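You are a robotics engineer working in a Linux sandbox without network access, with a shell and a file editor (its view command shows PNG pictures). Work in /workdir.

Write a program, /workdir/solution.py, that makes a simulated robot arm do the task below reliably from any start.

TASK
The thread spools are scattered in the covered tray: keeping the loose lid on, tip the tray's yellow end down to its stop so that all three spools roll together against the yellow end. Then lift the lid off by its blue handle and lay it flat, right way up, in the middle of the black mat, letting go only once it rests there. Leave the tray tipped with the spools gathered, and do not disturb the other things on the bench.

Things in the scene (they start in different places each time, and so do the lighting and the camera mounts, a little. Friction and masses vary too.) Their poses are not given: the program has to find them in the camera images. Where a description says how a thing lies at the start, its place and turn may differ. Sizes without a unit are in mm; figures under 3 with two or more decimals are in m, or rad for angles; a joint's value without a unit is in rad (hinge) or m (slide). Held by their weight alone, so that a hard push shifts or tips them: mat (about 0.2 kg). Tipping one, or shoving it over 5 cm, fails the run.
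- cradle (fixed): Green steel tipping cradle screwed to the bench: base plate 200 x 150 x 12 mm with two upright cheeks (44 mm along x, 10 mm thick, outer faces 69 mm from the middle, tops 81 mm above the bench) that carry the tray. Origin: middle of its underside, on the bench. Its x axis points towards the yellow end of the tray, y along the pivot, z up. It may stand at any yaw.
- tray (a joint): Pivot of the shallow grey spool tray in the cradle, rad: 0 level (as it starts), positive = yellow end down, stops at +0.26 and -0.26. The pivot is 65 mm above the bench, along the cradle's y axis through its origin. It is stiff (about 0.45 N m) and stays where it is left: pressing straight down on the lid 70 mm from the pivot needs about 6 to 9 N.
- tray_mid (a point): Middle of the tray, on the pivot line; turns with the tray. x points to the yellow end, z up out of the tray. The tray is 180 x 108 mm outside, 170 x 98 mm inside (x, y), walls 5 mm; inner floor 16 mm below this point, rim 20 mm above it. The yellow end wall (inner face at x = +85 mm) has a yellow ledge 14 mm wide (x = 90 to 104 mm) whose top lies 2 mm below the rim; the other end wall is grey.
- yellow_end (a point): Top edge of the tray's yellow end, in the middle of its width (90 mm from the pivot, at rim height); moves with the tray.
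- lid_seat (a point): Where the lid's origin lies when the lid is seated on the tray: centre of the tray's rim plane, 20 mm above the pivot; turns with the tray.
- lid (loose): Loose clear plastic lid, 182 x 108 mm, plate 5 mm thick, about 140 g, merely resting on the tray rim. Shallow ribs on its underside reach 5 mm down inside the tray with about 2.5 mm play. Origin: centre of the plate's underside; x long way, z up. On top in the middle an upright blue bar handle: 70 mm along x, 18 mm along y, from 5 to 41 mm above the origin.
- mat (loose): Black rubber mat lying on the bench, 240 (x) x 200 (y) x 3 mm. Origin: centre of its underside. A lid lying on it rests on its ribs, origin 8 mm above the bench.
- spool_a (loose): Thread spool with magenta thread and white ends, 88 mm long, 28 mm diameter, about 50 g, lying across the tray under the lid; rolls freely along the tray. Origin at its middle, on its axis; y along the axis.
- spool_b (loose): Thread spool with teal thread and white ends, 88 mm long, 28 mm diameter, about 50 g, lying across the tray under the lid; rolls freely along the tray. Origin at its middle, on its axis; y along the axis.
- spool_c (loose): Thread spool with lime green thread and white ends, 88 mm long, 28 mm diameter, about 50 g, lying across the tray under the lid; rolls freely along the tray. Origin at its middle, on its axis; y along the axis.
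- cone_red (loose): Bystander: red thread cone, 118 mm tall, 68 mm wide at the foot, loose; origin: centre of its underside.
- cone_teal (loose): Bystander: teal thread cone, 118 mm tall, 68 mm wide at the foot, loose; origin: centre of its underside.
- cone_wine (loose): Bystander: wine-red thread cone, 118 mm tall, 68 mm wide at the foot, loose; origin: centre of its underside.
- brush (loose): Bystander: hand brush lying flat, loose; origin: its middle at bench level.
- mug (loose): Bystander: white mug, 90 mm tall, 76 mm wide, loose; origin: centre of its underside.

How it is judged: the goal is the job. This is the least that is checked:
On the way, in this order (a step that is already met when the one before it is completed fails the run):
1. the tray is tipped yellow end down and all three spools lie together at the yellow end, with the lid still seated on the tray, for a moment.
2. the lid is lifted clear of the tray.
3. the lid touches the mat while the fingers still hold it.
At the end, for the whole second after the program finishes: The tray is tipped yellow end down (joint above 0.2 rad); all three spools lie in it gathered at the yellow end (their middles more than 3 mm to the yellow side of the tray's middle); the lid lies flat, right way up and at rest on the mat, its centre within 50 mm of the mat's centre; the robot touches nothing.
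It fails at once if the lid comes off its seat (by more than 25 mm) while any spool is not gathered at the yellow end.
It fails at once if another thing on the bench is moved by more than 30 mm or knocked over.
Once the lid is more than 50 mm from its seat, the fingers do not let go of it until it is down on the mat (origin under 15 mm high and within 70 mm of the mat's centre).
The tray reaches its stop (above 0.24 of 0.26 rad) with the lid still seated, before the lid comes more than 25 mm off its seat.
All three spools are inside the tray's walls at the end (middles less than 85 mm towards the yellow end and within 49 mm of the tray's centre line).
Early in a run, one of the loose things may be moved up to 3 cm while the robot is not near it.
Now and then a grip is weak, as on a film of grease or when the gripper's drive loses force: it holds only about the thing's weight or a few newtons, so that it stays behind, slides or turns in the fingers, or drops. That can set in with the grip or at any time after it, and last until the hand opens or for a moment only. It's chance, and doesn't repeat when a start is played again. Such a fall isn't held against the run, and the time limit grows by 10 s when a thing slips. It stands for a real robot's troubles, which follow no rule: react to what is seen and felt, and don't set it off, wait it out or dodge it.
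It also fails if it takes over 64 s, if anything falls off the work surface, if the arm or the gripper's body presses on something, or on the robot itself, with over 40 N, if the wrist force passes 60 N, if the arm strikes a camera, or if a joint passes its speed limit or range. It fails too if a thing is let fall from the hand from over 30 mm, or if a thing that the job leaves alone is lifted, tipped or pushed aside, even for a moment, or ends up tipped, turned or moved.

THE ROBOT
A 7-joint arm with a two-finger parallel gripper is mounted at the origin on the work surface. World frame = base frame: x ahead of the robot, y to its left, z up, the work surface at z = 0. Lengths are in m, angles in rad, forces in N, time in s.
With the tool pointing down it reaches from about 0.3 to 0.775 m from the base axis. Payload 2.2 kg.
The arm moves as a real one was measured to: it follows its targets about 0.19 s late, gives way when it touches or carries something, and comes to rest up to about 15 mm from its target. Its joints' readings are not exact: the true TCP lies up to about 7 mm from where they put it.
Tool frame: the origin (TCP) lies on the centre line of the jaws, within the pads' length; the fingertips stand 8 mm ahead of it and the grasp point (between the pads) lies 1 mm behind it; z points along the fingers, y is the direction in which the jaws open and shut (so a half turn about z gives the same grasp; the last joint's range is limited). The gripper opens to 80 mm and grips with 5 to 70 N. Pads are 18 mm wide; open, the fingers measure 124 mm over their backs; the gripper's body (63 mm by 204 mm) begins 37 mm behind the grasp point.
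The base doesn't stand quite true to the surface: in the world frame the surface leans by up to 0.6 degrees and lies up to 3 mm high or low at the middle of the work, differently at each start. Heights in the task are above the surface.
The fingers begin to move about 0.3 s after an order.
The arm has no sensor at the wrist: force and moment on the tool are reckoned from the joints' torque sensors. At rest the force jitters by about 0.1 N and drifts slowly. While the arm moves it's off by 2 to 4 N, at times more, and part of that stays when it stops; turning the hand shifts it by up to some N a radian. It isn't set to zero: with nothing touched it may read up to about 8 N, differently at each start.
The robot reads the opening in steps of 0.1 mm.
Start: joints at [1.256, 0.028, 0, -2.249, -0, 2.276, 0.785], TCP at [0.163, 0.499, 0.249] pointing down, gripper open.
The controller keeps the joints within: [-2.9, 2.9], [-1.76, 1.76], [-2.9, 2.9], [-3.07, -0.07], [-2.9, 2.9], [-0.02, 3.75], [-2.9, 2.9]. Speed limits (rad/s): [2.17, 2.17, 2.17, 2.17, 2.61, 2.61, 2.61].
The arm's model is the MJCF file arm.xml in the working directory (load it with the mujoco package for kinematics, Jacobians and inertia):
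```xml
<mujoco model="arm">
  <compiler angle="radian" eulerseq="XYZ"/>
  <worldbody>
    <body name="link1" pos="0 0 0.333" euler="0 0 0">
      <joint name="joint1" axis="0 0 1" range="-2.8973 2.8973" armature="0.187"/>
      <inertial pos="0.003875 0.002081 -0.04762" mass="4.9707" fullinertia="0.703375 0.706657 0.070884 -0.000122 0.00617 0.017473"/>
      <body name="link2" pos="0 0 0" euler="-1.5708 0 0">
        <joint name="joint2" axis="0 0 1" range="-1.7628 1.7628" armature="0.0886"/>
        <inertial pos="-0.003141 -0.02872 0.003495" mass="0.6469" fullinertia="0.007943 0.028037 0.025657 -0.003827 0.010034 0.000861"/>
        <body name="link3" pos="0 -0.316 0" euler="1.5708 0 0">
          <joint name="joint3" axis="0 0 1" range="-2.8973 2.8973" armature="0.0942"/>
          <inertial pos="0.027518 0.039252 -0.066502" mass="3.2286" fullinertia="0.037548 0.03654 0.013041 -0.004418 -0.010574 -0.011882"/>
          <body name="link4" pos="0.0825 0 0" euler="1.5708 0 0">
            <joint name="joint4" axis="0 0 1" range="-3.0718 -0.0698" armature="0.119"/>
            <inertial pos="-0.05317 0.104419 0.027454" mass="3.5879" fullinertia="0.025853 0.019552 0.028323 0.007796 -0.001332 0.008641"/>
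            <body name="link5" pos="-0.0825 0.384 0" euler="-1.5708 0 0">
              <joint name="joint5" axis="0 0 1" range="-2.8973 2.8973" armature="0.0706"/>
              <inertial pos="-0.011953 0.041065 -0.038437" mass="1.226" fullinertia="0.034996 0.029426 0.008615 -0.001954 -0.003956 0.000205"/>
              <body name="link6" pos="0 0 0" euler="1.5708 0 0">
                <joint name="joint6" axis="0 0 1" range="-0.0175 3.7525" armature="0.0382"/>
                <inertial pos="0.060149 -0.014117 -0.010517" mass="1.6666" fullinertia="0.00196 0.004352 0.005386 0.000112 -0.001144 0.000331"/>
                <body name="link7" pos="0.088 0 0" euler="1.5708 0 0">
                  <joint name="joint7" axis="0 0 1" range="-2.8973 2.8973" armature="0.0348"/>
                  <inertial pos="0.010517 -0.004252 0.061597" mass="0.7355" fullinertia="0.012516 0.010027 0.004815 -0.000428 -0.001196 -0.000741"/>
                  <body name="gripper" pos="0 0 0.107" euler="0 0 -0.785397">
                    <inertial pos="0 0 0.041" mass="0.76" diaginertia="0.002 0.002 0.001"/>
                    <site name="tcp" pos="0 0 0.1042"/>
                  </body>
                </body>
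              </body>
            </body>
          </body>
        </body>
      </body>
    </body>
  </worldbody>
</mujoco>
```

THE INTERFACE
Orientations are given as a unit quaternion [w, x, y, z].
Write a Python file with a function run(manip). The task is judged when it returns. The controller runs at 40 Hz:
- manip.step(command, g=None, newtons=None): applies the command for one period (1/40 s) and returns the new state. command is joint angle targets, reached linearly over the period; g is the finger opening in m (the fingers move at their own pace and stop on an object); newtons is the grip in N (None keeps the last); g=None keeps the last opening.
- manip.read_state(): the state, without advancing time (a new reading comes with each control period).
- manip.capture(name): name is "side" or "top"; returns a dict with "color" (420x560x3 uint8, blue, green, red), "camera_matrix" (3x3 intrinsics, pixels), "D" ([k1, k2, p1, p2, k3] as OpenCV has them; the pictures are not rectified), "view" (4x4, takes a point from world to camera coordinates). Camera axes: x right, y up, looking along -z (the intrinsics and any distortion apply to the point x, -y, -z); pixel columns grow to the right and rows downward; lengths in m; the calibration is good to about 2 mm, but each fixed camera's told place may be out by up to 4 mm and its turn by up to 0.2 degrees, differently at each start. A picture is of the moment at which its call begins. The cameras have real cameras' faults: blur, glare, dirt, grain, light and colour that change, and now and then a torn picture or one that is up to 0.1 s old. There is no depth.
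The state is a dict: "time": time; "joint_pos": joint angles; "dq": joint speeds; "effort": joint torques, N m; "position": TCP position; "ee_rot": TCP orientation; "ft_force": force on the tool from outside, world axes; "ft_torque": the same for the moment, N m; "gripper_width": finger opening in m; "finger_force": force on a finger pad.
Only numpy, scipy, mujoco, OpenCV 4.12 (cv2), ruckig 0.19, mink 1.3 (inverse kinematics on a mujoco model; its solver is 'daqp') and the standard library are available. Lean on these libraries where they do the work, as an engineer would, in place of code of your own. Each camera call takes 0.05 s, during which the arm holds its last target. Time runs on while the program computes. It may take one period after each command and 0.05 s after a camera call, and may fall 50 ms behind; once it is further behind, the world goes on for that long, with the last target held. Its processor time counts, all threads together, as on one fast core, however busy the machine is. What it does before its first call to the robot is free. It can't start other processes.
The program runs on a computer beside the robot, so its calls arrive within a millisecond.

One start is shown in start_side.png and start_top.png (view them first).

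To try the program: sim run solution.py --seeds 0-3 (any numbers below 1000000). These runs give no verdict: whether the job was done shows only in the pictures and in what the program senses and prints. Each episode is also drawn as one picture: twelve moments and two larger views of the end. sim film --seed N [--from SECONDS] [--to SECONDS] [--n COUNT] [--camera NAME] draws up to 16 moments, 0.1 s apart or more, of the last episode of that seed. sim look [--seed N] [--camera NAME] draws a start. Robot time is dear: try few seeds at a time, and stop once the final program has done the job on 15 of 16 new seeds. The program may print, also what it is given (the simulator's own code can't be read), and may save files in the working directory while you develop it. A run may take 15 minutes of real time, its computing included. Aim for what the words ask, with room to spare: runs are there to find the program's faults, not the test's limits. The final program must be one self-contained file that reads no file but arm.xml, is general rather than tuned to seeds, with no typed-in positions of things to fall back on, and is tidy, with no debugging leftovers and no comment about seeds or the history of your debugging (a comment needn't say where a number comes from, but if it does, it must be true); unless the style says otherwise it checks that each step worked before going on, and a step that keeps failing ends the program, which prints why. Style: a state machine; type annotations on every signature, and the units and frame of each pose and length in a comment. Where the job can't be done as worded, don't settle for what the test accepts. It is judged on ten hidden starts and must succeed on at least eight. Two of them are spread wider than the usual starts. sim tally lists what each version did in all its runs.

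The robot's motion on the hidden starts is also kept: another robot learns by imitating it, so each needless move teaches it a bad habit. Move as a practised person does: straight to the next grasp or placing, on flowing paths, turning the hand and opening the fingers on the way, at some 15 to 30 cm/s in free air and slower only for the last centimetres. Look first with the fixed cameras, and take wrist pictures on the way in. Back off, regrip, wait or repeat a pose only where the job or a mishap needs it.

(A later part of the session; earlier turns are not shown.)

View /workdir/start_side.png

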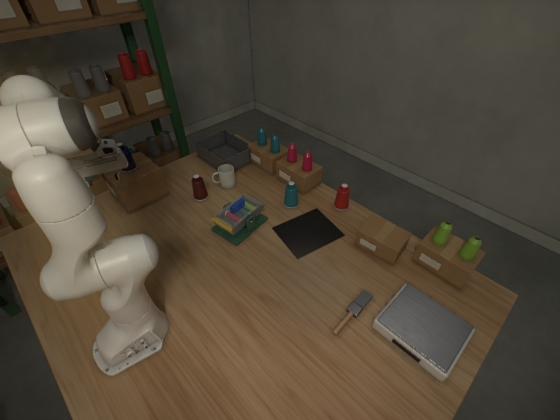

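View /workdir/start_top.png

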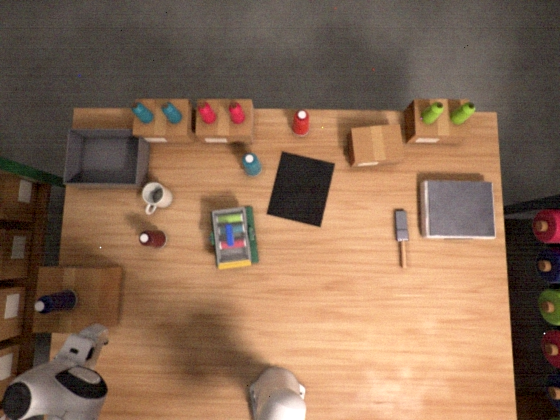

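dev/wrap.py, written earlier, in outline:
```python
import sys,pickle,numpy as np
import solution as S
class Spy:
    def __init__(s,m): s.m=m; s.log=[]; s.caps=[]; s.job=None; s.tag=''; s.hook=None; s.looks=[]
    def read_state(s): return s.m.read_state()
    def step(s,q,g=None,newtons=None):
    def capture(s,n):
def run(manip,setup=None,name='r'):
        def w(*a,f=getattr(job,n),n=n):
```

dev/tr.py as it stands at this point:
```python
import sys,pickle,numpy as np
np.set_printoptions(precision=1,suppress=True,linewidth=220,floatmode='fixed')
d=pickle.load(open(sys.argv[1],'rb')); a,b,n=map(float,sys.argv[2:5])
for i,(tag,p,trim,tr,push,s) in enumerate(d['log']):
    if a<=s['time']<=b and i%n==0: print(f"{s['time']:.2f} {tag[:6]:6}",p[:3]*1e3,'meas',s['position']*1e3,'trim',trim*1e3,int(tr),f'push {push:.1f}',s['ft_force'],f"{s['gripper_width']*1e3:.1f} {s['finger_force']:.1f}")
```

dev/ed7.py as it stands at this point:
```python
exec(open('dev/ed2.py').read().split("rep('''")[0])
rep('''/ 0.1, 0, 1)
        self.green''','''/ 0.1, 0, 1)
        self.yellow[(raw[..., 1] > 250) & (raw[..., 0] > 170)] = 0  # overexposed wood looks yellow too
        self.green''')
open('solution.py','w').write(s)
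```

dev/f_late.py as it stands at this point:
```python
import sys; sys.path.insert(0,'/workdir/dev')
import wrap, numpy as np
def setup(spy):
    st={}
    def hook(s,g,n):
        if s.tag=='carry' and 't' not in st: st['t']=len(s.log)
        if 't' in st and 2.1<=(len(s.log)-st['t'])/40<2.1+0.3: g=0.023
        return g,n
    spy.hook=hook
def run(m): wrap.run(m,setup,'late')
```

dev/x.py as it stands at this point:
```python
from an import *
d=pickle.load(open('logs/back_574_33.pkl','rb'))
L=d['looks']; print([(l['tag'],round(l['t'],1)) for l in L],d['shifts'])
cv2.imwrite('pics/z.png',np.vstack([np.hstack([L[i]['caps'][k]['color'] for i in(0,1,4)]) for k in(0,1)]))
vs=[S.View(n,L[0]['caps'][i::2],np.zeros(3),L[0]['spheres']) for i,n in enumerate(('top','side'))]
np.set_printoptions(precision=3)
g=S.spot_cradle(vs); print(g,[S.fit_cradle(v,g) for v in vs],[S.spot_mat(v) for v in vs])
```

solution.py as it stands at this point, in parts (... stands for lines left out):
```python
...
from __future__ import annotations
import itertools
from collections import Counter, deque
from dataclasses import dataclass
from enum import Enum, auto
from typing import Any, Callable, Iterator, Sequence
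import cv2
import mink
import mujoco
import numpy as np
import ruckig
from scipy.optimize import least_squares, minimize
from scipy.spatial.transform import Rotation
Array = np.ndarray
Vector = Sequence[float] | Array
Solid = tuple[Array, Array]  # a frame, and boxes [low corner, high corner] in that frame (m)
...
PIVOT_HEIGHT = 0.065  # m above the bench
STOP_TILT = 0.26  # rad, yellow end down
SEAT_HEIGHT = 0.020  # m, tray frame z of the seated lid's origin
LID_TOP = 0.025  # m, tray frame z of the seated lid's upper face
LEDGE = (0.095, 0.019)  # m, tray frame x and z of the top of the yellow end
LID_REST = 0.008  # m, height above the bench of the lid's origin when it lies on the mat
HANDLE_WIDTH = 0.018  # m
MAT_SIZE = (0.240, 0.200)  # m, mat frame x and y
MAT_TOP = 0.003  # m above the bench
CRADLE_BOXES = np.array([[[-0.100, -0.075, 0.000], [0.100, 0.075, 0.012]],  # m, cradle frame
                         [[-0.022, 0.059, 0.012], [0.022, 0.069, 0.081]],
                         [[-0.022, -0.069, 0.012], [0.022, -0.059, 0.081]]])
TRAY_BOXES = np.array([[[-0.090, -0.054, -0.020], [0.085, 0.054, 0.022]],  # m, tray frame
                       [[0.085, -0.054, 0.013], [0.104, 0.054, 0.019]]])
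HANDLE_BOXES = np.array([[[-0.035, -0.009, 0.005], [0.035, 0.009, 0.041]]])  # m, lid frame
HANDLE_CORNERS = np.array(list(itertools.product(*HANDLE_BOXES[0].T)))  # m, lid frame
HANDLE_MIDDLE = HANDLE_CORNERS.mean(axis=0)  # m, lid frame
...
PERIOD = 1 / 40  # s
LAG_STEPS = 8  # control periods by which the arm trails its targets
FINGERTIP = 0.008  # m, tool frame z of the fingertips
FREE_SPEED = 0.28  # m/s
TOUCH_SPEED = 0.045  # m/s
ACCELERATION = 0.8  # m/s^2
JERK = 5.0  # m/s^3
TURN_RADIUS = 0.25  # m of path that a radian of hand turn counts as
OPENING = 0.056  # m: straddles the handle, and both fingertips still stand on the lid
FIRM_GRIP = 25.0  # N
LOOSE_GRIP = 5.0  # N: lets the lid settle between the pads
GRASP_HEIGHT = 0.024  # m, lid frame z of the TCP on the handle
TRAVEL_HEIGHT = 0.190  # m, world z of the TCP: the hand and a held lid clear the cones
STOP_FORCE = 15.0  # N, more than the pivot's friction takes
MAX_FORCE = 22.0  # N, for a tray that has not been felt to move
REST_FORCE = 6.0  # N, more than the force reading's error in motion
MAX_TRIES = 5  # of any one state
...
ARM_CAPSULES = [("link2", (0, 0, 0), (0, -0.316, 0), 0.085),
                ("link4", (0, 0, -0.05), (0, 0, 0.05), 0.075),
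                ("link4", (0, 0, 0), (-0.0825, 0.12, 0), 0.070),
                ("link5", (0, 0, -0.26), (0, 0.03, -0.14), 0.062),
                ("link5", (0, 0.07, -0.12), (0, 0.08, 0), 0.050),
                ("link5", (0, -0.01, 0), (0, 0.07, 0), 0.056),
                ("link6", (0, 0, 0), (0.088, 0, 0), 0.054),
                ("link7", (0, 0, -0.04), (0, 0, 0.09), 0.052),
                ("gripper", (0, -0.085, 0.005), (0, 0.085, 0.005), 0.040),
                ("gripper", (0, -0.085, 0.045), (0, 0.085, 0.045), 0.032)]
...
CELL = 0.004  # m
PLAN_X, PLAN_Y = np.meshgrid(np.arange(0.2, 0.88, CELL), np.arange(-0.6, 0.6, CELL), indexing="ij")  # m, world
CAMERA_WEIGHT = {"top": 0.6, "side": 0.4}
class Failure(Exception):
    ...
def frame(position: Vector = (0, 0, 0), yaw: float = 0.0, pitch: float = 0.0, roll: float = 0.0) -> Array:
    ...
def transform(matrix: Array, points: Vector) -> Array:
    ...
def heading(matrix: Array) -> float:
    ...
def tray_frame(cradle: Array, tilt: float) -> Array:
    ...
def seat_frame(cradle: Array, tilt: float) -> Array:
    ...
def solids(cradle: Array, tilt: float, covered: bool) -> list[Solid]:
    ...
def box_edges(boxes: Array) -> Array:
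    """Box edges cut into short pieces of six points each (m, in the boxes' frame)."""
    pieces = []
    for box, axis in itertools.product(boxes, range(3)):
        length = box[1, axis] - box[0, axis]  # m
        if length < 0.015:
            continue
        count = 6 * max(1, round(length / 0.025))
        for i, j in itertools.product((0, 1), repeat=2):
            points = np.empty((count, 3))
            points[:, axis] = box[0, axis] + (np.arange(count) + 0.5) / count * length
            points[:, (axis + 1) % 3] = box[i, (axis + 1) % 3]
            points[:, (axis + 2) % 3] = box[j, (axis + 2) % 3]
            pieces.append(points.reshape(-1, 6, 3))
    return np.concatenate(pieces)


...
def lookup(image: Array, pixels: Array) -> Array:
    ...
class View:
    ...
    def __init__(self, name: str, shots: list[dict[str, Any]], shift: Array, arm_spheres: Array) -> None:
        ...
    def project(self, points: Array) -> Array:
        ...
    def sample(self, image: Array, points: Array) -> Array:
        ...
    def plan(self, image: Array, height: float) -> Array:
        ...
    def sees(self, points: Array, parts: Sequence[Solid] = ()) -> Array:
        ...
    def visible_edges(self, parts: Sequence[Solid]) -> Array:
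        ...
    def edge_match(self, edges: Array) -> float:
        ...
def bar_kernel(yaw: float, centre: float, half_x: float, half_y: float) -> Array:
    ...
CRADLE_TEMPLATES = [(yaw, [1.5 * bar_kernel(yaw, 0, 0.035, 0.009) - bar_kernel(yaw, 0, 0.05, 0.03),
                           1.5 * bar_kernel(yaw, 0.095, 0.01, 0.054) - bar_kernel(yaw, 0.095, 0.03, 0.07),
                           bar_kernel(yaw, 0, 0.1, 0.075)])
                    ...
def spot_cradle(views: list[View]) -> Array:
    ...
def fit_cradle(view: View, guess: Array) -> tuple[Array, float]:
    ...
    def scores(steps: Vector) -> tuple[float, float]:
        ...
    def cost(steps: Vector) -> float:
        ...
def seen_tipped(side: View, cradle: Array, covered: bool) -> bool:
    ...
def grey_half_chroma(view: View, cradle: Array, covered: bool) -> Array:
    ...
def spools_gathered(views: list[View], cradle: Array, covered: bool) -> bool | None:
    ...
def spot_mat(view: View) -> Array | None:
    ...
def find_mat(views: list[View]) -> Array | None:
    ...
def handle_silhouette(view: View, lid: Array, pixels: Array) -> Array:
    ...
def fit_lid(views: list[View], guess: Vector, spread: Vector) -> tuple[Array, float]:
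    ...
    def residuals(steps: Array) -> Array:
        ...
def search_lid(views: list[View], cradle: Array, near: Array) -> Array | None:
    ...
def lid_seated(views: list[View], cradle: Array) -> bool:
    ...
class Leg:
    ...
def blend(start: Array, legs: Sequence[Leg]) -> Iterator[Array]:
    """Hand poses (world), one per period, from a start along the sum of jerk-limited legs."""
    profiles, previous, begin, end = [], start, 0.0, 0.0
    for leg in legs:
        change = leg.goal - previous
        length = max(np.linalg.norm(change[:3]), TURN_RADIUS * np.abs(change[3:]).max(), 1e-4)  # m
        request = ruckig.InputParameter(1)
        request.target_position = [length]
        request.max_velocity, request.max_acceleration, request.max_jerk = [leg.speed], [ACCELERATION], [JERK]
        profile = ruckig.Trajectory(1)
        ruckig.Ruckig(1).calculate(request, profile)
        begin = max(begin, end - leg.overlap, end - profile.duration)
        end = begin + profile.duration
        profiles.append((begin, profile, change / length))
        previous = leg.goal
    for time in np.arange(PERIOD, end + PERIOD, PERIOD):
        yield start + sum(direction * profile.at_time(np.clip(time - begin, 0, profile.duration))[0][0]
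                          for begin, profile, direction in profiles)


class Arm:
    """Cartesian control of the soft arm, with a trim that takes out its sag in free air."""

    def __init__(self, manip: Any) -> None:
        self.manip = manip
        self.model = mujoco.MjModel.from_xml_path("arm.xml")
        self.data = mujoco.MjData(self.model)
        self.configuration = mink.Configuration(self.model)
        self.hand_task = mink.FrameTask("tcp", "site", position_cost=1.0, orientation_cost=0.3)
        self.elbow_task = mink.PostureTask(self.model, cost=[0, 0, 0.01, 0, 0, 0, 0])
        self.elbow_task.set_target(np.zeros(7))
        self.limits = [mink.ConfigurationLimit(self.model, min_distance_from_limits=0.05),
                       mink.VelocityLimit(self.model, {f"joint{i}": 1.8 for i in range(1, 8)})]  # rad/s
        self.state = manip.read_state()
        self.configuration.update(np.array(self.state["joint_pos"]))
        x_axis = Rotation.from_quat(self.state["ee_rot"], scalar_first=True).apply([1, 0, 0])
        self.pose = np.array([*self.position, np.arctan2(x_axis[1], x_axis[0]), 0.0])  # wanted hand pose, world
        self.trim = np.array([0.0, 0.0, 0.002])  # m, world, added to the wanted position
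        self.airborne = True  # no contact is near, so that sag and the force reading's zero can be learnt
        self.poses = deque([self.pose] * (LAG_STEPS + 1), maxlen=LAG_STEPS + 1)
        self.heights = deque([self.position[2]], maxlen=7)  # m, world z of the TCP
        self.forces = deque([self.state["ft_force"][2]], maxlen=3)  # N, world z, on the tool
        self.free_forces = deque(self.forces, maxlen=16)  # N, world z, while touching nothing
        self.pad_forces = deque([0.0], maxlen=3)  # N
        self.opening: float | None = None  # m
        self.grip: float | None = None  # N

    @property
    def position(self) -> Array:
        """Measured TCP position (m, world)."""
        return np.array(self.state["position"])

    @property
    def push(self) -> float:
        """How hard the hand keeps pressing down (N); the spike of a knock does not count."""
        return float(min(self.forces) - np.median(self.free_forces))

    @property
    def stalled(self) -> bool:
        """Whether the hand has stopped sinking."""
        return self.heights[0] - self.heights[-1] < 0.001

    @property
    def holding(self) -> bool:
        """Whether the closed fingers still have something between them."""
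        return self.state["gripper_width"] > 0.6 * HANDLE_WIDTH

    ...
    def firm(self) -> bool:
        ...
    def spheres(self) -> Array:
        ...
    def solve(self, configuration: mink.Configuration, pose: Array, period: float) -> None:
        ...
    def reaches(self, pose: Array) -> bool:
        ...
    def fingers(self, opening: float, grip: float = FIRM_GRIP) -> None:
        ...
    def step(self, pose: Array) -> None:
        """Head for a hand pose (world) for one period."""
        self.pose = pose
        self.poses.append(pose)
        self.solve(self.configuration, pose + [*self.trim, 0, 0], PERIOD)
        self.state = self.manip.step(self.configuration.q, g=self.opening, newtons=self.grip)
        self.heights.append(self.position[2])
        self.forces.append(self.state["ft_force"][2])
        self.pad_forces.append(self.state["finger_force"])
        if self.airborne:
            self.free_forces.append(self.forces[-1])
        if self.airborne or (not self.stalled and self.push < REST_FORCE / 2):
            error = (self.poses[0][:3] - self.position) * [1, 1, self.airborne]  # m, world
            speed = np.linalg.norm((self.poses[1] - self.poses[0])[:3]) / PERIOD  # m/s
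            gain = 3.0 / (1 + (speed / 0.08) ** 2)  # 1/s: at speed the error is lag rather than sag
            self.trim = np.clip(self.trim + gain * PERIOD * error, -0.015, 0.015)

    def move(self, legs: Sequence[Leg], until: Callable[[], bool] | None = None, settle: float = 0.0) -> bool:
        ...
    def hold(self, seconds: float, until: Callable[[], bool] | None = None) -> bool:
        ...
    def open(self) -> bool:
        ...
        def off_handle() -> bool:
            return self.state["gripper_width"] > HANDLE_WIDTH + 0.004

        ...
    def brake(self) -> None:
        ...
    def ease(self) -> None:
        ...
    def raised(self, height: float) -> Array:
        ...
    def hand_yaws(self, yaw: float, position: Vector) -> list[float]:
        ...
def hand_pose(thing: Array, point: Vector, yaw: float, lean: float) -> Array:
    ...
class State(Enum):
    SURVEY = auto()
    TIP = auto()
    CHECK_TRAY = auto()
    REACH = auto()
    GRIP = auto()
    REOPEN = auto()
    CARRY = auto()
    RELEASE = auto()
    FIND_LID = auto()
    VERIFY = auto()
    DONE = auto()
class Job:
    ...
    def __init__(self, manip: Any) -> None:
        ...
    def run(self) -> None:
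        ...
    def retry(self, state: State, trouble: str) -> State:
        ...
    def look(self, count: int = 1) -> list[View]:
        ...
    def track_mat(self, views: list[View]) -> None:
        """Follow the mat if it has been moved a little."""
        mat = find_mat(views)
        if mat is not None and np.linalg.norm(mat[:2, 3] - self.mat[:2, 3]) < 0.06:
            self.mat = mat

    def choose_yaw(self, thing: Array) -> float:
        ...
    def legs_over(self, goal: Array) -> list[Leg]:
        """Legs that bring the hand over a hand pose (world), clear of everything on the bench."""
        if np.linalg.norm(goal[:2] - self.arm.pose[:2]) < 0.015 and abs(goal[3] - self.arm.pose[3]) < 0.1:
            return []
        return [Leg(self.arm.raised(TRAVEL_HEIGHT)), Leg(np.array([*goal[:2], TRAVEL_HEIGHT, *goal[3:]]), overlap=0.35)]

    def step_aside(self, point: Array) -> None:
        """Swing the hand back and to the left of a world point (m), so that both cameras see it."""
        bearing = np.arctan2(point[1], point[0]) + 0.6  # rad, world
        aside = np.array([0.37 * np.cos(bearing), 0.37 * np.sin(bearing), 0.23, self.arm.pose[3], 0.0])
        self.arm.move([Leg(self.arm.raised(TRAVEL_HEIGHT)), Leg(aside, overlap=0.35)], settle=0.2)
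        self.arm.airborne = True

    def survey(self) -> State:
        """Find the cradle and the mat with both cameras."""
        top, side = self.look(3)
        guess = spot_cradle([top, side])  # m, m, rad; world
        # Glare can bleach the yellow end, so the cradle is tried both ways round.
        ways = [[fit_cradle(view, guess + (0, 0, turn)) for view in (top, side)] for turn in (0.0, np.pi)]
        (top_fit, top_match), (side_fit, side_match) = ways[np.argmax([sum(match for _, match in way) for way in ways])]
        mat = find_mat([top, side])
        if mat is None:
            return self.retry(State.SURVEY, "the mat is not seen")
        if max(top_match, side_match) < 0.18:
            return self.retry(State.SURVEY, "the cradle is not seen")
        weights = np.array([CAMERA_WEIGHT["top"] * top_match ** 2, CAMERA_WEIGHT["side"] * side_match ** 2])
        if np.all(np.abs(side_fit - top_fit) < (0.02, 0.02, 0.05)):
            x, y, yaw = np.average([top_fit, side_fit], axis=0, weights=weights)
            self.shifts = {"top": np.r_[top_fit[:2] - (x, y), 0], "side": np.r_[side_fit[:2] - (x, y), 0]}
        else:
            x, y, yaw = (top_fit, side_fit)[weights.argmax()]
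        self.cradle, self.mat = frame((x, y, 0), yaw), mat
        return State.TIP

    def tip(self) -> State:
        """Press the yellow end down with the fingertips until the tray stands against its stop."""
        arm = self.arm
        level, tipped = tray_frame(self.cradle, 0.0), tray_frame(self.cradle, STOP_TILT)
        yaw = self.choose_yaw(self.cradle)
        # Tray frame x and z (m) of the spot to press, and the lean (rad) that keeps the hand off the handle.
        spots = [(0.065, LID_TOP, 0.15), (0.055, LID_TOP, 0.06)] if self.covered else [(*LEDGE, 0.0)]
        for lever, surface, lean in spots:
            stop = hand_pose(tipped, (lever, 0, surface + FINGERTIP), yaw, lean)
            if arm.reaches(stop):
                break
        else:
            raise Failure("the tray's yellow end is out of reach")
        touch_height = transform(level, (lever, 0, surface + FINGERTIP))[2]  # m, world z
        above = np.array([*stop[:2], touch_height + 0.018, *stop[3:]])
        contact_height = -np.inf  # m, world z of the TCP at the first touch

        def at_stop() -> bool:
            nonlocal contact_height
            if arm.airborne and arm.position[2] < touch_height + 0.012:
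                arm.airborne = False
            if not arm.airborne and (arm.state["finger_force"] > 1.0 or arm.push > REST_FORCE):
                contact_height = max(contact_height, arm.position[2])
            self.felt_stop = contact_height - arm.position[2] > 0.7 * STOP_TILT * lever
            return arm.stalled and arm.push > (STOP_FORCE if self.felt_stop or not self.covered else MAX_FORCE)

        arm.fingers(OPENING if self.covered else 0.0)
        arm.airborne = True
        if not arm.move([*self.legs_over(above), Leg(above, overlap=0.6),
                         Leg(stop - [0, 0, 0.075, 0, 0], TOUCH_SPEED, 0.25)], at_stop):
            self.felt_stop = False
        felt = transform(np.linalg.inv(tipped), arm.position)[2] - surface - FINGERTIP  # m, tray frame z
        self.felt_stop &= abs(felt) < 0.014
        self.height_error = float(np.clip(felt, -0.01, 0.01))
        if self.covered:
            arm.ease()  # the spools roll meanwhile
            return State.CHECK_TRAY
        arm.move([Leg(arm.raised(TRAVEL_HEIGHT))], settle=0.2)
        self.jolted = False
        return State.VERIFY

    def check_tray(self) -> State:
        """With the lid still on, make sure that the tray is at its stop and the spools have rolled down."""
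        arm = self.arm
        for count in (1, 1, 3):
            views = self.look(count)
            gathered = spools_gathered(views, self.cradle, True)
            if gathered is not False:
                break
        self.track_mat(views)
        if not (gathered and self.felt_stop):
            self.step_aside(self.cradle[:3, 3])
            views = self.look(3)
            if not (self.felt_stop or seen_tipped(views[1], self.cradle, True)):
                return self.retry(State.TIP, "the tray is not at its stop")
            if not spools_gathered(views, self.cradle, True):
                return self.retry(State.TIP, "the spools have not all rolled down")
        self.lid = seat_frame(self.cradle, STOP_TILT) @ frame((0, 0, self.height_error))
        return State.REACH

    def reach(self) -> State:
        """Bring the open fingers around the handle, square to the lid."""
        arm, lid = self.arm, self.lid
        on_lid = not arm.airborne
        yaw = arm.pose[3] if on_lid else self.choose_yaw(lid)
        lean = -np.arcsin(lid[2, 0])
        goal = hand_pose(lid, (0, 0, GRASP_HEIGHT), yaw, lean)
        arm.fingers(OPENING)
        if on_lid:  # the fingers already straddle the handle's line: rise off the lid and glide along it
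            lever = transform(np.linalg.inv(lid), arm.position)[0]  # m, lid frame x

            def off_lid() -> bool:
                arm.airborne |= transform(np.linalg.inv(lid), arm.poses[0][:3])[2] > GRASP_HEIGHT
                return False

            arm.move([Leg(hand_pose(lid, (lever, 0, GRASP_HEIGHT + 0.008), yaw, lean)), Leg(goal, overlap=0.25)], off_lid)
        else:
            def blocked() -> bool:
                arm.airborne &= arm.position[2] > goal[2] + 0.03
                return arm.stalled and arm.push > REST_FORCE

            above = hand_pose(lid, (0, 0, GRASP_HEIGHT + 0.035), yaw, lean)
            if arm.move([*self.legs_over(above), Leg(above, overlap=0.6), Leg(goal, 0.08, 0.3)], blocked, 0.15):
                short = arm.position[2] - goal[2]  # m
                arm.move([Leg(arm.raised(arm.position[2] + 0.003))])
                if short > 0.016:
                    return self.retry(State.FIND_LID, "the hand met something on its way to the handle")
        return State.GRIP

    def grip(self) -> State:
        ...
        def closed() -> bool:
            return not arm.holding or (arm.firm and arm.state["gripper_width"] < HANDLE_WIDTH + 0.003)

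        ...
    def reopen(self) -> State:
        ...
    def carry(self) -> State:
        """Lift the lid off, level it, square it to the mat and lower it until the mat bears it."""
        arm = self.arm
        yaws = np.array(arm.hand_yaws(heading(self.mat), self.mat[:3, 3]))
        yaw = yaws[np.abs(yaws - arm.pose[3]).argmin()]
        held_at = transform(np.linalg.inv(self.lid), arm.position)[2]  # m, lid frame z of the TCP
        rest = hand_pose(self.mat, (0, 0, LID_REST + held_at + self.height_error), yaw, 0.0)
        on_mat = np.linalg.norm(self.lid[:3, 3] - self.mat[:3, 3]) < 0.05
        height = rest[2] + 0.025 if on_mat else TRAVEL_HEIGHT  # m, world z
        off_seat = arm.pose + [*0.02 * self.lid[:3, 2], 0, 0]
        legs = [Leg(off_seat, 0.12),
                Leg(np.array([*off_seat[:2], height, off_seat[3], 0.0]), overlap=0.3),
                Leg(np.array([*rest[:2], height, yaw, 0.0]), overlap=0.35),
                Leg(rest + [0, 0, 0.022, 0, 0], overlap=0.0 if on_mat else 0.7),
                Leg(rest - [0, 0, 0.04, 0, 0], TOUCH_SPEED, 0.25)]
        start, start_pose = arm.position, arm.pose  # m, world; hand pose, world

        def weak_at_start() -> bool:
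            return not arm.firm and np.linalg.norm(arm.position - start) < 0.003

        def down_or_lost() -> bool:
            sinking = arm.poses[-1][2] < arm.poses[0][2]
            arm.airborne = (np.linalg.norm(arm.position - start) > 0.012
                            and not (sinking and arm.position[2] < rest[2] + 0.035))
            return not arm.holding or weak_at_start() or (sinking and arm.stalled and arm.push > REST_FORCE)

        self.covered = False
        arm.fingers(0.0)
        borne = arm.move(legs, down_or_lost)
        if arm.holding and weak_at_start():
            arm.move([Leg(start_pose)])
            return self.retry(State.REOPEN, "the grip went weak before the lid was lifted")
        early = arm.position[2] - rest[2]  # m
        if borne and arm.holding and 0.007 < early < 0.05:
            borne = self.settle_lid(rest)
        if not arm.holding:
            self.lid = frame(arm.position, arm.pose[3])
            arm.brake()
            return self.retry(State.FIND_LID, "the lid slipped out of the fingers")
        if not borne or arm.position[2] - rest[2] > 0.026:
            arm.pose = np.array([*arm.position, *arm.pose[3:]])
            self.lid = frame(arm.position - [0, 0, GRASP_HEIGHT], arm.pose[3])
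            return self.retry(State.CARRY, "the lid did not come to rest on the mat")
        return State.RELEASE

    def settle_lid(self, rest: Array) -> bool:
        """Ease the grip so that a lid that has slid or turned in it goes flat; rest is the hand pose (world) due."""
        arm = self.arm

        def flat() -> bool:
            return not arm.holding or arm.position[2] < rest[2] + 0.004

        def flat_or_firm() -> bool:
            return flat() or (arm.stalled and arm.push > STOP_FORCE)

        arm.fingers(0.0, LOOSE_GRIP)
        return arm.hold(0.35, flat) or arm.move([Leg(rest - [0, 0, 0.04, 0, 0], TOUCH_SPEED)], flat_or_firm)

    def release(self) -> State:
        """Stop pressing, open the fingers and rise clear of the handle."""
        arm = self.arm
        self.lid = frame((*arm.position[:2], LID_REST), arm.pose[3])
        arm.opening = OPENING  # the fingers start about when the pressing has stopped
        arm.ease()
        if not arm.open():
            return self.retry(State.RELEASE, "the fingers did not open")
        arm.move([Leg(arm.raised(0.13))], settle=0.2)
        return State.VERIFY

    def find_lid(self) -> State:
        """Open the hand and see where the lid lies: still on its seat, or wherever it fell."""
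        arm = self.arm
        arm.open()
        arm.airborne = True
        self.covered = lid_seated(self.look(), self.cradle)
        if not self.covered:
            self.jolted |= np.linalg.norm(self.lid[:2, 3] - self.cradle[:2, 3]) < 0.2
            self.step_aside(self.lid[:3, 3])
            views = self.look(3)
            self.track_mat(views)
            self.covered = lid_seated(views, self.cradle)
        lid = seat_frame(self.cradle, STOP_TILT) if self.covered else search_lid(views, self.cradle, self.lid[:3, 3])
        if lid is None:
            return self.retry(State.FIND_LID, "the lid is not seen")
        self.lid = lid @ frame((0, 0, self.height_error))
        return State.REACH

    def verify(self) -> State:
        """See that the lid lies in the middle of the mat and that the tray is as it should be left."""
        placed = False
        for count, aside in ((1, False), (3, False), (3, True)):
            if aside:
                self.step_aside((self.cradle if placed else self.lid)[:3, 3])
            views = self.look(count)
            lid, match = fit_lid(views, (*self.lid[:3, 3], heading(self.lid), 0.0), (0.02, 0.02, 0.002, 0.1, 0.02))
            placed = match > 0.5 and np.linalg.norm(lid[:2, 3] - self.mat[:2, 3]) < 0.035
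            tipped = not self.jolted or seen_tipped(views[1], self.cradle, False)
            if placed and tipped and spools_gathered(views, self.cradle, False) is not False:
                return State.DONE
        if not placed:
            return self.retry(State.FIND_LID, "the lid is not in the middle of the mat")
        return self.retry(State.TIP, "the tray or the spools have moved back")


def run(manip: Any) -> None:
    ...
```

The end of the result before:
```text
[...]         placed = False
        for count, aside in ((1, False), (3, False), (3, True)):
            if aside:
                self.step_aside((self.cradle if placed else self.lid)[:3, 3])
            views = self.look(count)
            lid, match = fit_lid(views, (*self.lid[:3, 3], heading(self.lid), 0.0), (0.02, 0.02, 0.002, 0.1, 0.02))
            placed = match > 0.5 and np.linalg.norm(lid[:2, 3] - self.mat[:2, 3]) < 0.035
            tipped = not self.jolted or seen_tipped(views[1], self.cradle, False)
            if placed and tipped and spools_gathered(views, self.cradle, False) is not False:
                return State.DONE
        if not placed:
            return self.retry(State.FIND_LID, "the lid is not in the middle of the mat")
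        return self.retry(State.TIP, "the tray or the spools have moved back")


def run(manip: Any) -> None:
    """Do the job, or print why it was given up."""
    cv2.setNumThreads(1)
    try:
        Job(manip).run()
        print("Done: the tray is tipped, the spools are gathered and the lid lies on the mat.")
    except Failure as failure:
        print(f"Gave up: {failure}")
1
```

```bash
cd /workdir; cat > dev/ed9.py <<'E'
exec(open('dev/ed2.py').read().split("rep('''")[0])
rep('''    @property
    def holding''','''    @property
    def blocked(self) -> bool:
        """Whether something bears the hand up; fast moves in free air disturb the force reading more."""
        return self.stalled and self.push > (2 * REST_FORCE if self.airborne else REST_FORCE)

    @property
    def holding''')
rep("return self.heights[0] - self.heights[-1] < 0.001","return self.heights[0] - self.heights[-1] < 0.001  # m")
rep('''                arm.airborne &= arm.position[2] > goal[2] + 0.03
                return arm.stalled and arm.push > REST_FORCE
''','''                arm.airborne &= arm.position[2] > goal[2] + 0.03  # m, world z
                return arm.blocked
''')
rep("(sinking and arm.stalled and arm.push > REST_FORCE)","(sinking and arm.blocked)")
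rep('''        arm = self.arm
        for count in (1, 1, 3):''','''        for count in (1, 1, 3):''')
rep('''            def off_lid() -> bool:
                arm.airborne |= transform(np.linalg.inv(lid), arm.poses[0][:3])[2] > GRASP_HEIGHT
                return False

            arm.move([Leg(hand_pose(lid, (lever, 0, GRASP_HEIGHT + 0.008), yaw, lean)), Leg(goal, overlap=0.25)], off_lid)
''','''            risen = hand_pose(lid, (lever, 0, GRASP_HEIGHT + 0.008), yaw, lean)  # hand pose, world
            for pose in blend(arm.pose, [Leg(risen), Leg(goal, overlap=0.25)]):
                arm.step(pose)
                arm.airborne |= transform(np.linalg.inv(lid), arm.poses[0][:3])[2] > GRASP_HEIGHT
''')
rep("m, lid frame x\n\n            risen","m, lid frame x\n            risen")
rep('''        height = rest[2] + 0.025 if on_mat else TRAVEL_HEIGHT  # m, world z
        off_seat = arm.pose + [*0.02 * self.lid[:3, 2], 0, 0]
''','''        off_seat = arm.pose + [*0.02 * self.lid[:3, 2], 0, 0]  # hand pose, world: the ribs are clear of the tray
        height = off_seat[2] if on_mat else TRAVEL_HEIGHT  # m, world z
        near, beyond = rest + [0, 0, 0.022, 0, 0], rest - [0, 0, 0.04, 0, 0]  # hand poses, world
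''')
rep('''                Leg(rest + [0, 0, 0.022, 0, 0], overlap=0.0 if on_mat else 0.7),
                Leg(rest - [0, 0, 0.04, 0, 0], TOUCH_SPEED, 0.25)]''','''                Leg(near, overlap=0.0 if on_mat else 0.7),
                Leg(beyond, TOUCH_SPEED, 0.25)]''')
rep("self.settle_lid(rest)","self.settle_lid(rest[2], beyond)")
rep('''rest: Array) -> bool:
        """Ease the grip so that a lid that has slid or turned in it goes flat; rest is the hand pose (world) due."""''','''rest_height: float, beyond: Array) -> bool:
        """Loosen the grip and go on down, so that a lid that has slid or turned in the fingers lies flat.

        rest_height (m, world z) is where the TCP should end; beyond is a hand pose (world) below that.
        """''')
rep("arm.position[2] < rest[2] + 0.004","arm.position[2] < rest_height + 0.004  # m")
rep("arm.move([Leg(rest - [0, 0, 0.04, 0, 0], TOUCH_SPEED)], flat_or_firm)","arm.move([Leg(beyond, TOUCH_SPEED)], flat_or_firm)")
rep("np.clip(felt, -0.01, 0.01)","np.clip(felt, -0.012, 0.012)")
rep('''*stop[3:]])
''','''*stop[3:]])  # hand pose, world
        beyond = stop - [0, 0, 0.075, 0, 0]  # hand pose, world: the soft arm needs a target well past the stop
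''')
rep('''        if not arm.move([*self.legs_over(above), Leg(above, overlap=0.6),
                         Leg(stop - [0, 0, 0.075, 0, 0], TOUCH_SPEED, 0.25)], at_stop):''','''        if not arm.move([*self.legs_over(above), Leg(above, overlap=0.6), Leg(beyond, TOUCH_SPEED, 0.25)], at_stop):''')
rep("surface + FINGERTIP), yaw, lean)","surface + FINGERTIP), yaw, lean)  # hand pose, world")
rep("touch_height + 0.012:","touch_height + 0.012:  # m")
rep("abs(felt) < 0.014","abs(felt) < 0.014  # m: the arm's and the cameras' errors together")
rep("GRASP_HEIGHT), yaw, lean)","GRASP_HEIGHT), yaw, lean)  # hand pose, world")
rep("GRASP_HEIGHT + 0.035), yaw, lean)","GRASP_HEIGHT + 0.035), yaw, lean)  # hand pose, world")
rep("lean = -np.arcsin(lid[2, 0])","lean = -np.arcsin(lid[2, 0])  # rad")
rep("if short > 0.016:","if short > 0.016:  # m: too little of the handle would be between the pads")
rep("self.height_error), yaw, 0.0)","self.height_error), yaw, 0.0)  # hand pose, world")
rep("self.mat[:3, 3]) < 0.05","self.mat[:3, 3]) < 0.05  # m")
rep("self.mat[:2, 3]) < 0.06:","self.mat[:2, 3]) < 0.06:  # m")
rep("self.mat[:2, 3]) < 0.035","self.mat[:2, 3]) < 0.035  # m")
rep("self.cradle[:2, 3]) < 0.2","self.cradle[:2, 3]) < 0.2  # m")
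rep("arm.position - start) < 0.003","arm.position - start) < 0.003  # m")
rep("rest[2] + 0.035))","rest[2] + 0.035))  # m")
rep("early = arm.position[2] - rest[2]  # m","early = arm.position[2] - rest[2]  # m above the expected touchdown")
rep("rest[2] > 0.026:","rest[2] > 0.026:  # m: more than the lid can slide in the fingers")
rep("arm.raised(0.13))], settle=0.2)","arm.raised(0.13))], settle=0.2)  # m, world z: the side camera sees the handle")
rep("arm.pose[3]) < 0.1:","arm.pose[3]) < 0.1:  # m, rad")
rep("self.arm.pose[3], 0.0])","self.arm.pose[3], 0.0])  # m, world")
rep("< (0.02, 0.02, 0.05)):","< (0.02, 0.02, 0.05)):  # m, m, rad")
rep("HANDLE_WIDTH + 0.004","HANDLE_WIDTH + 0.004  # m")
rep("HANDLE_WIDTH + 0.003)","HANDLE_WIDTH + 0.003)  # m")
rep("self.trim + gain * PERIOD * error, -0.015, 0.015)","self.trim + gain * PERIOD * error, -0.015, 0.015)  # m")
rep('''        self.poses = deque([self.pose] * (LAG_STEPS + 1), maxlen=LAG_STEPS + 1)''','''        self.poses = deque([self.pose] * (LAG_STEPS + 1), maxlen=LAG_STEPS + 1)  # world; the oldest is due now''')
rep('''fit_lid(views, (*self.lid[:3, 3], heading(self.lid), 0.0), (0.02, 0.02, 0.002, 0.1, 0.02))''','''fit_lid(views, (*self.lid[:3, 3], heading(self.lid), 0.0), (0.02, 0.02, 0.002, 0.1, 0.02))''')
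rep("        if length < 0.015:\n","        if length < 0.015:  # m: too short to show\n")
open('solution.py','w').write(s)
E
python dev/ed9.py; awk 'length>120' solution.py; python - <<'E'
import ast
t=ast.parse(open('/workdir/solution.py').read())
for n in ast.walk(t):
    if isinstance(n,ast.Lambda): print('lambda',n.lineno)
    if isinstance(n,ast.FunctionDef) and (n.returns is None or any(a.annotation is None and a.arg!='self' for a in n.args.args)): print(n.name)
E
cat > dev/f_weak.py <<'E'
import sys; sys.path.insert(0,'/workdir/dev')
import wrap
def setup(spy):
    st={}
    def hook(s,g,n):
        if s.tag=='carry' and 't' not in st: st['t']=len(s.log)
        if 't' in st and g>0: st['off']=1
        if 't' in st and 'off' not in st and len(s.log)-st['t']>6: n=5
        return g,n
    spy.hook=hook
def run(m): wrap.run(m,setup,'weak')
E
sim run dev/f_weak.py --seeds 18; sim run dev/f_late.py --seeds 19; python dev/an.py logs/weak* logs/late*;  python dev/tr.py logs/weak* 7 10.2 4 | cut -c1-130
```

```text
seed 18: ran (14.79 s, 0.62 s of it while the program computed)
  peaks (forces smoothed over 0.04 s; joint_speed as a share of its limit): {'wrist_N': 24.76, 'joint_speed': 0.55}
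  printed:
    survey 0.0-0.9; tip 0.9-5.1; check_tray 5.1-5.2; reach 5.2-6.3; grip 6.3-7.1; 7.7 s: the grip went weak before the lid was lifted; going to REOPEN
    carry 7.1-7.7; reopen 7.7-8.1; grip 8.1-8.9; carry 8.9-11.8; release 11.8-13.4; verify 13.4-13.5; DONE
    cradle [0.513 0.13 ] -2.62 seat_err 0.0029 felt True
seed 18 drawn, picture: /workdir/pics/film_34_18.png
1 run
seed 19: ran (22.97 s, 0.8 s of it while the program computed)
  peaks (forces smoothed over 0.04 s; joint_speed as a share of its limit): {'wrist_N': 23.24, 'joint_speed': 0.5}
  printed:
    survey 0.0-0.8; tip 0.8-5.1; check_tray 5.1-5.2; reach 5.2-6.3; grip 6.3-7.0; 10.1 s: the lid slipped out of the fingers; going to FIND_LID
    carry 7.0-10.1; step_aside 10.8-13.5; find_lid 10.1-14.1; reach 14.1-16.6; grip 16.6-17.4; carry 17.4-20.0; release 20.0-21.6; verify 21.6-21.7; DONE
    cradle [0.608 0.179] -2.76 seat_err 0.0035 felt True
seed 19 drawn, picture: /workdir/pics/film_35_19.png
1 run
weak_513_130.pkl | che n9 0.009 stop=True | ver n9 0.005 stop=True | lid 0.91 [7.6 4.2] -1deg
     press err [4.2 1.2 3.1] grasp err [ 0.1  1.4 -1.9] dF close [-0.4 -0.4  0.8] rest z 37.4 exp 33.2 min ff 5.0 rel ff 0.0
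late_580_16.pkl | che n9 0.012 stop=True | ver n9 0.003 stop=True | lid 0.96 [0.2 9.7] 1deg
7.04 grip   [503.0 124.2 110.3] meas [503.0 124.9 108.7] trim [ 5.1 -1.1  0.3] 0 push -0.0 [ 2.0 -8.8  3.9] 18.0 12.0
7.14 carry  [502.9 124.1 110.7] meas [503.9 122.9 108.6] trim [ 5.1 -1.1  0.3] 0 push -1.3 [-2.8 -1.5  5.2] 17.9 24.9
7.24 carry  [502.0 123.6 114.5] meas [503.9 122.9 108.6] trim [ 5.1 -1.1  0.3] 0 push 0.9 [-2.0 -2.0  3.6] 17.9 24.9
7.34 carry  [500.8 122.9 119.9] meas [503.9 122.9 108.6] trim [ 5.1 -1.1  0.3] 0 push 0.2 [-1.7 -1.6  2.2] 18.0 5.0
7.44 carry  [501.1 123.1 118.4] meas [504.0 123.1 108.8] trim [ 5.1 -1.1  0.3] 0 push -0.8 [-1.6 -1.7  0.7] 18.0 5.0
7.54 carry  [502.2 123.7 113.9] meas [504.1 123.2 108.9] trim [ 5.1 -1.1  0.3] 0 push -1.5 [-1.4 -1.9  0.1] 18.0 5.0
7.64 carry  [502.9 124.1 110.6] meas [504.1 123.2 108.9] trim [ 5.1 -1.1  0.3] 0 push -1.9 [-1.4 -1.7  0.2] 18.0 5.0
7.74 reopen [503.0 124.2 110.3] meas [504.0 123.1 108.7] trim [ 5.1 -1.1  0.3] 0 push -1.6 [-1.1 -1.9  2.0] 17.9 25.0
7.84 reopen [503.0 124.2 110.3] meas [504.0 123.1 108.7] trim [ 5.1 -1.1  0.3] 0 push 0.2 [-1.5 -2.1  2.3] 17.9 25.0
7.94 reopen [503.0 124.2 110.3] meas [504.0 123.1 108.7] trim [ 5.1 -1.1  0.3] 0 push 0.3 [-1.5 -2.1  2.4] 17.9 25.0
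8.04 reopen [503.0 124.2 110.3] meas [504.0 123.1 108.7] trim [ 5.1 -1.1  0.3] 0 push 0.4 [-1.4 -2.2  1.9] 18.6 0.0
8.14 grip   [503.0 124.2 110.3] meas [504.0 123.1 108.6] trim [ 5.1 -1.1  0.3] 0 push 0.0 [-1.4 -1.9  2.0] 26.4 0.0
8.24 grip   [503.0 124.2 110.3] meas [504.0 123.1 108.6] trim [ 5.1 -1.1  0.3] 0 push 0.0 [-1.3 -1.9  2.0] 36.0 0.0
8.34 grip   [503.0 124.2 110.3] meas [504.0 123.1 108.6] trim [ 5.1 -1.1  0.3] 0 push -0.0 [-1.3 -2.0  1.9] 46.1 0.0
8.44 grip   [503.0 124.2 110.3] meas [504.0 123.1 108.6] trim [ 5.1 -1.1  0.3] 0 push -0.0 [-1.0 -2.0  2.0] 53.6 0.0
8.54 grip   [503.0 124.2 110.3] meas [504.0 123.1 108.6] trim [ 5.1 -1.1  0.3] 0 push -0.0 [-1.2 -2.0  2.1] 47.4 0.0
8.74 grip   [503.0 124.2 110.3] meas [504.0 123.1 108.6] trim [ 5.1 -1.1  0.3] 0 push 0.1 [-1.2 -2.0  2.1] 27.8 0.0
8.84 grip   [503.0 124.2 110.3] meas [504.0 123.1 108.6] trim [ 5.1 -1.1  0.3] 0 push -0.0 [-1.2 -2.2  2.2] 17.9 8.9
8.94 carry  [502.9 124.1 110.7] meas [504.0 123.1 108.7] trim [ 5.1 -1.1  0.3] 0 push 0.8 [-1.8 -2.6  2.9] 17.9 25.0
9.04 carry  [502.0 123.6 114.5] meas [504.0 123.1 108.7] trim [ 5.1 -1.1  0.3] 0 push 0.8 [-1.6 -2.5  2.8] 17.9 25.0
9.14 carry  [500.3 122.6 122.0] meas [504.0 123.2 108.7] trim [ 5.1 -1.1  0.3] 0 push 0.8 [-1.9 -2.8  2.7] 17.9 25.0
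9.24 carry  [498.9 121.8 131.8] meas [504.1 123.2 109.1] trim [ 5.1 -1.1  0.3] 0 push -1.1 [-1.1 -2.2  0.7] 17.9 25.0
9.34 carry  [498.5 121.6 143.8] meas [503.5 123.9 111.3] trim [ 5.1 -1.1  0.3] 0 push -2.0 [-1.0 -4.1 -0.6] 17.9 25.0
9.44 carry  [498.5 121.6 159.0] meas [503.0 123.9 117.7] trim [ 5.1 -1.1  0.3] 0 push -4.1 [-1.4 -3.7 -2.1] 17.9 25.0
9.54 carry  [498.7 121.4 174.4] meas [501.9 124.3 129.0] trim [ 5.0 -1.1  0.6] 1 push -4.8 [-0.6 -4.4 -3.2] 17.9 25.0
9.64 carry  [501.3 118.7 185.4] meas [501.6 124.5 145.5] trim [ 4.8 -1.3  1.6] 1 push -5.4 [-1.3 -1.2 -0.2] 17.9 25.0
9.74 carry  [509.1 110.8 189.6] meas [502.8 124.1 164.0] trim [ 4.6 -1.5  2.4] 1 push -1.4 [-2.8 -2.5 -1.8] 17.9 25.0
9.84 carry  [522.5  97.2 190.0] meas [506.7 121.5 179.4] trim [ 4.2 -1.7  3.2] 1 push 0.1 [-2.5 -1.8 -0.5] 17.9 25.0
9.94 carry  [540.5  78.8 190.0] meas [513.9 113.7 188.0] trim [ 3.7 -2.0  3.6] 1 push 0.2 [-2.1 -1.2  0.3] 17.9 25.0
10.04 carry  [560.1  58.9 190.0] meas [524.1  99.3 192.2] trim [ 3.5 -2.1  3.6] 1 push -0.2 [-1.6 -1.0 -0.6] 17.9 25.0
10.14 carry  [579.7  38.9 190.0] meas [538.6  79.8 193.8] trim [ 3.5 -2.2  3.6] 1 push -0.3 [-2.6 -0.4 -1.2] 17.9 25.0
Traceback (most recent call last):
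  File "/workdir/dev/an.py", line 19, in <module>
    if r: print('     press err',e*1e3,'grasp err',(S.transform(T,g[-1][5]['position'])-[0,0,.044+e[2]])*1e3,'dF close',g[-1][5]['ft_force']-g[-8][5]['ft_force'],'rest z',round(r[0][5]['position'][2]*1e3,1),'exp',round((S.transform(T,g[-1][5]['position'])[2]-.012)*1e3,1),'min ff',round(min(l[5]['finger_force'] for l in c),1),'rel ff',max(l[5]['finger_force'] for l in r if l[5]['gripper_width']>.021))
                                                                  ~^^^^
IndexError: list index out of range
```

```bash
cd /workdir; sim run solution.py --seeds 200-207 | tee logs/final1.txt | grep -v "drawn\|printed"
cat > dev/ends.py <<'E'
import sys,re,cv2,numpy as np
t=[]
for s,p in re.findall(r'seed (\d+) drawn, picture: (\S+)',open(sys.argv[1]).read()):
    im=cv2.imread(p); a=im[675+130:675+320,140:460]; b=im[675+150:675+340,600+190:600+430]
    x=cv2.resize(np.hstack([a,b]),None,fx=1.75,fy=1.75,interpolation=cv2.INTER_CUBIC); x=cv2.convertScaleAbs(x,alpha=1.3); cv2.putText(x,s,(5,25),0,.9,(0,255,255),2); t.append(x)
t+=[0*x]*(len(t)%2)
cv2.imwrite('pics/z.png',np.vstack([np.hstack(t[i:i+2]) for i in range(0,len(t),2)]))
E
python dev/ends.py logs/final1.txt
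```

View /workdir/pics/z.png

```text
seed 200: ran (13.27 s, 0.55 s of it while the program computed)
  peaks (forces smoothed over 0.04 s; joint_speed as a share of its limit): {'wrist_N': 22.66, 'joint_speed': 0.4}
    Done: the tray is tipped, the spools are gathered and the lid lies on the mat.
seed 201: ran (14.2 s, 0.53 s of it while the program computed)
  peaks (forces smoothed over 0.04 s; joint_speed as a share of its limit): {'wrist_N': 17.8, 'joint_speed': 0.31}
    Done: the tray is tipped, the spools are gathered and the lid lies on the mat.
seed 202: ran (13.87 s, 0.57 s of it while the program computed)
  peaks (forces smoothed over 0.04 s; joint_speed as a share of its limit): {'wrist_N': 19.28, 'joint_speed': 0.34}
    Done: the tray is tipped, the spools are gathered and the lid lies on the mat.
seed 203: ran (13.62 s, 0.52 s of it while the program computed)
  peaks (forces smoothed over 0.04 s; joint_speed as a share of its limit): {'wrist_N': 23.1, 'joint_speed': 0.63}
    Done: the tray is tipped, the spools are gathered and the lid lies on the mat.
seed 204: ran (18.96 s, 0.63 s of it while the program computed)
  peaks (forces smoothed over 0.04 s; joint_speed as a share of its limit): {'wrist_N': 20.94, 'joint_speed': 0.36}
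    Done: the tray is tipped, the spools are gathered and the lid lies on the mat.
seed 205: ran (13.98 s, 0.63 s of it while the program computed)
  peaks (forces smoothed over 0.04 s; joint_speed as a share of its limit): {'wrist_N': 23.64, 'joint_speed': 0.48}
    Done: the tray is tipped, the spools are gathered and the lid lies on the mat.
seed 206: ran (14.31 s, 0.21 s of it while the program computed)
  peaks (forces smoothed over 0.04 s; joint_speed as a share of its limit): {'wrist_N': 19.83, 'joint_speed': 0.4}
    Done: the tray is tipped, the spools are gathered and the lid lies on the mat.
seed 207: ran (14.0 s, 0.65 s of it while the program computed)
  peaks (forces smoothed over 0.04 s; joint_speed as a share of its limit): {'wrist_N': 19.72, 'joint_speed': 0.29}
    Done: the tray is tipped, the spools are gathered and the lid lies on the mat.
8 run
```

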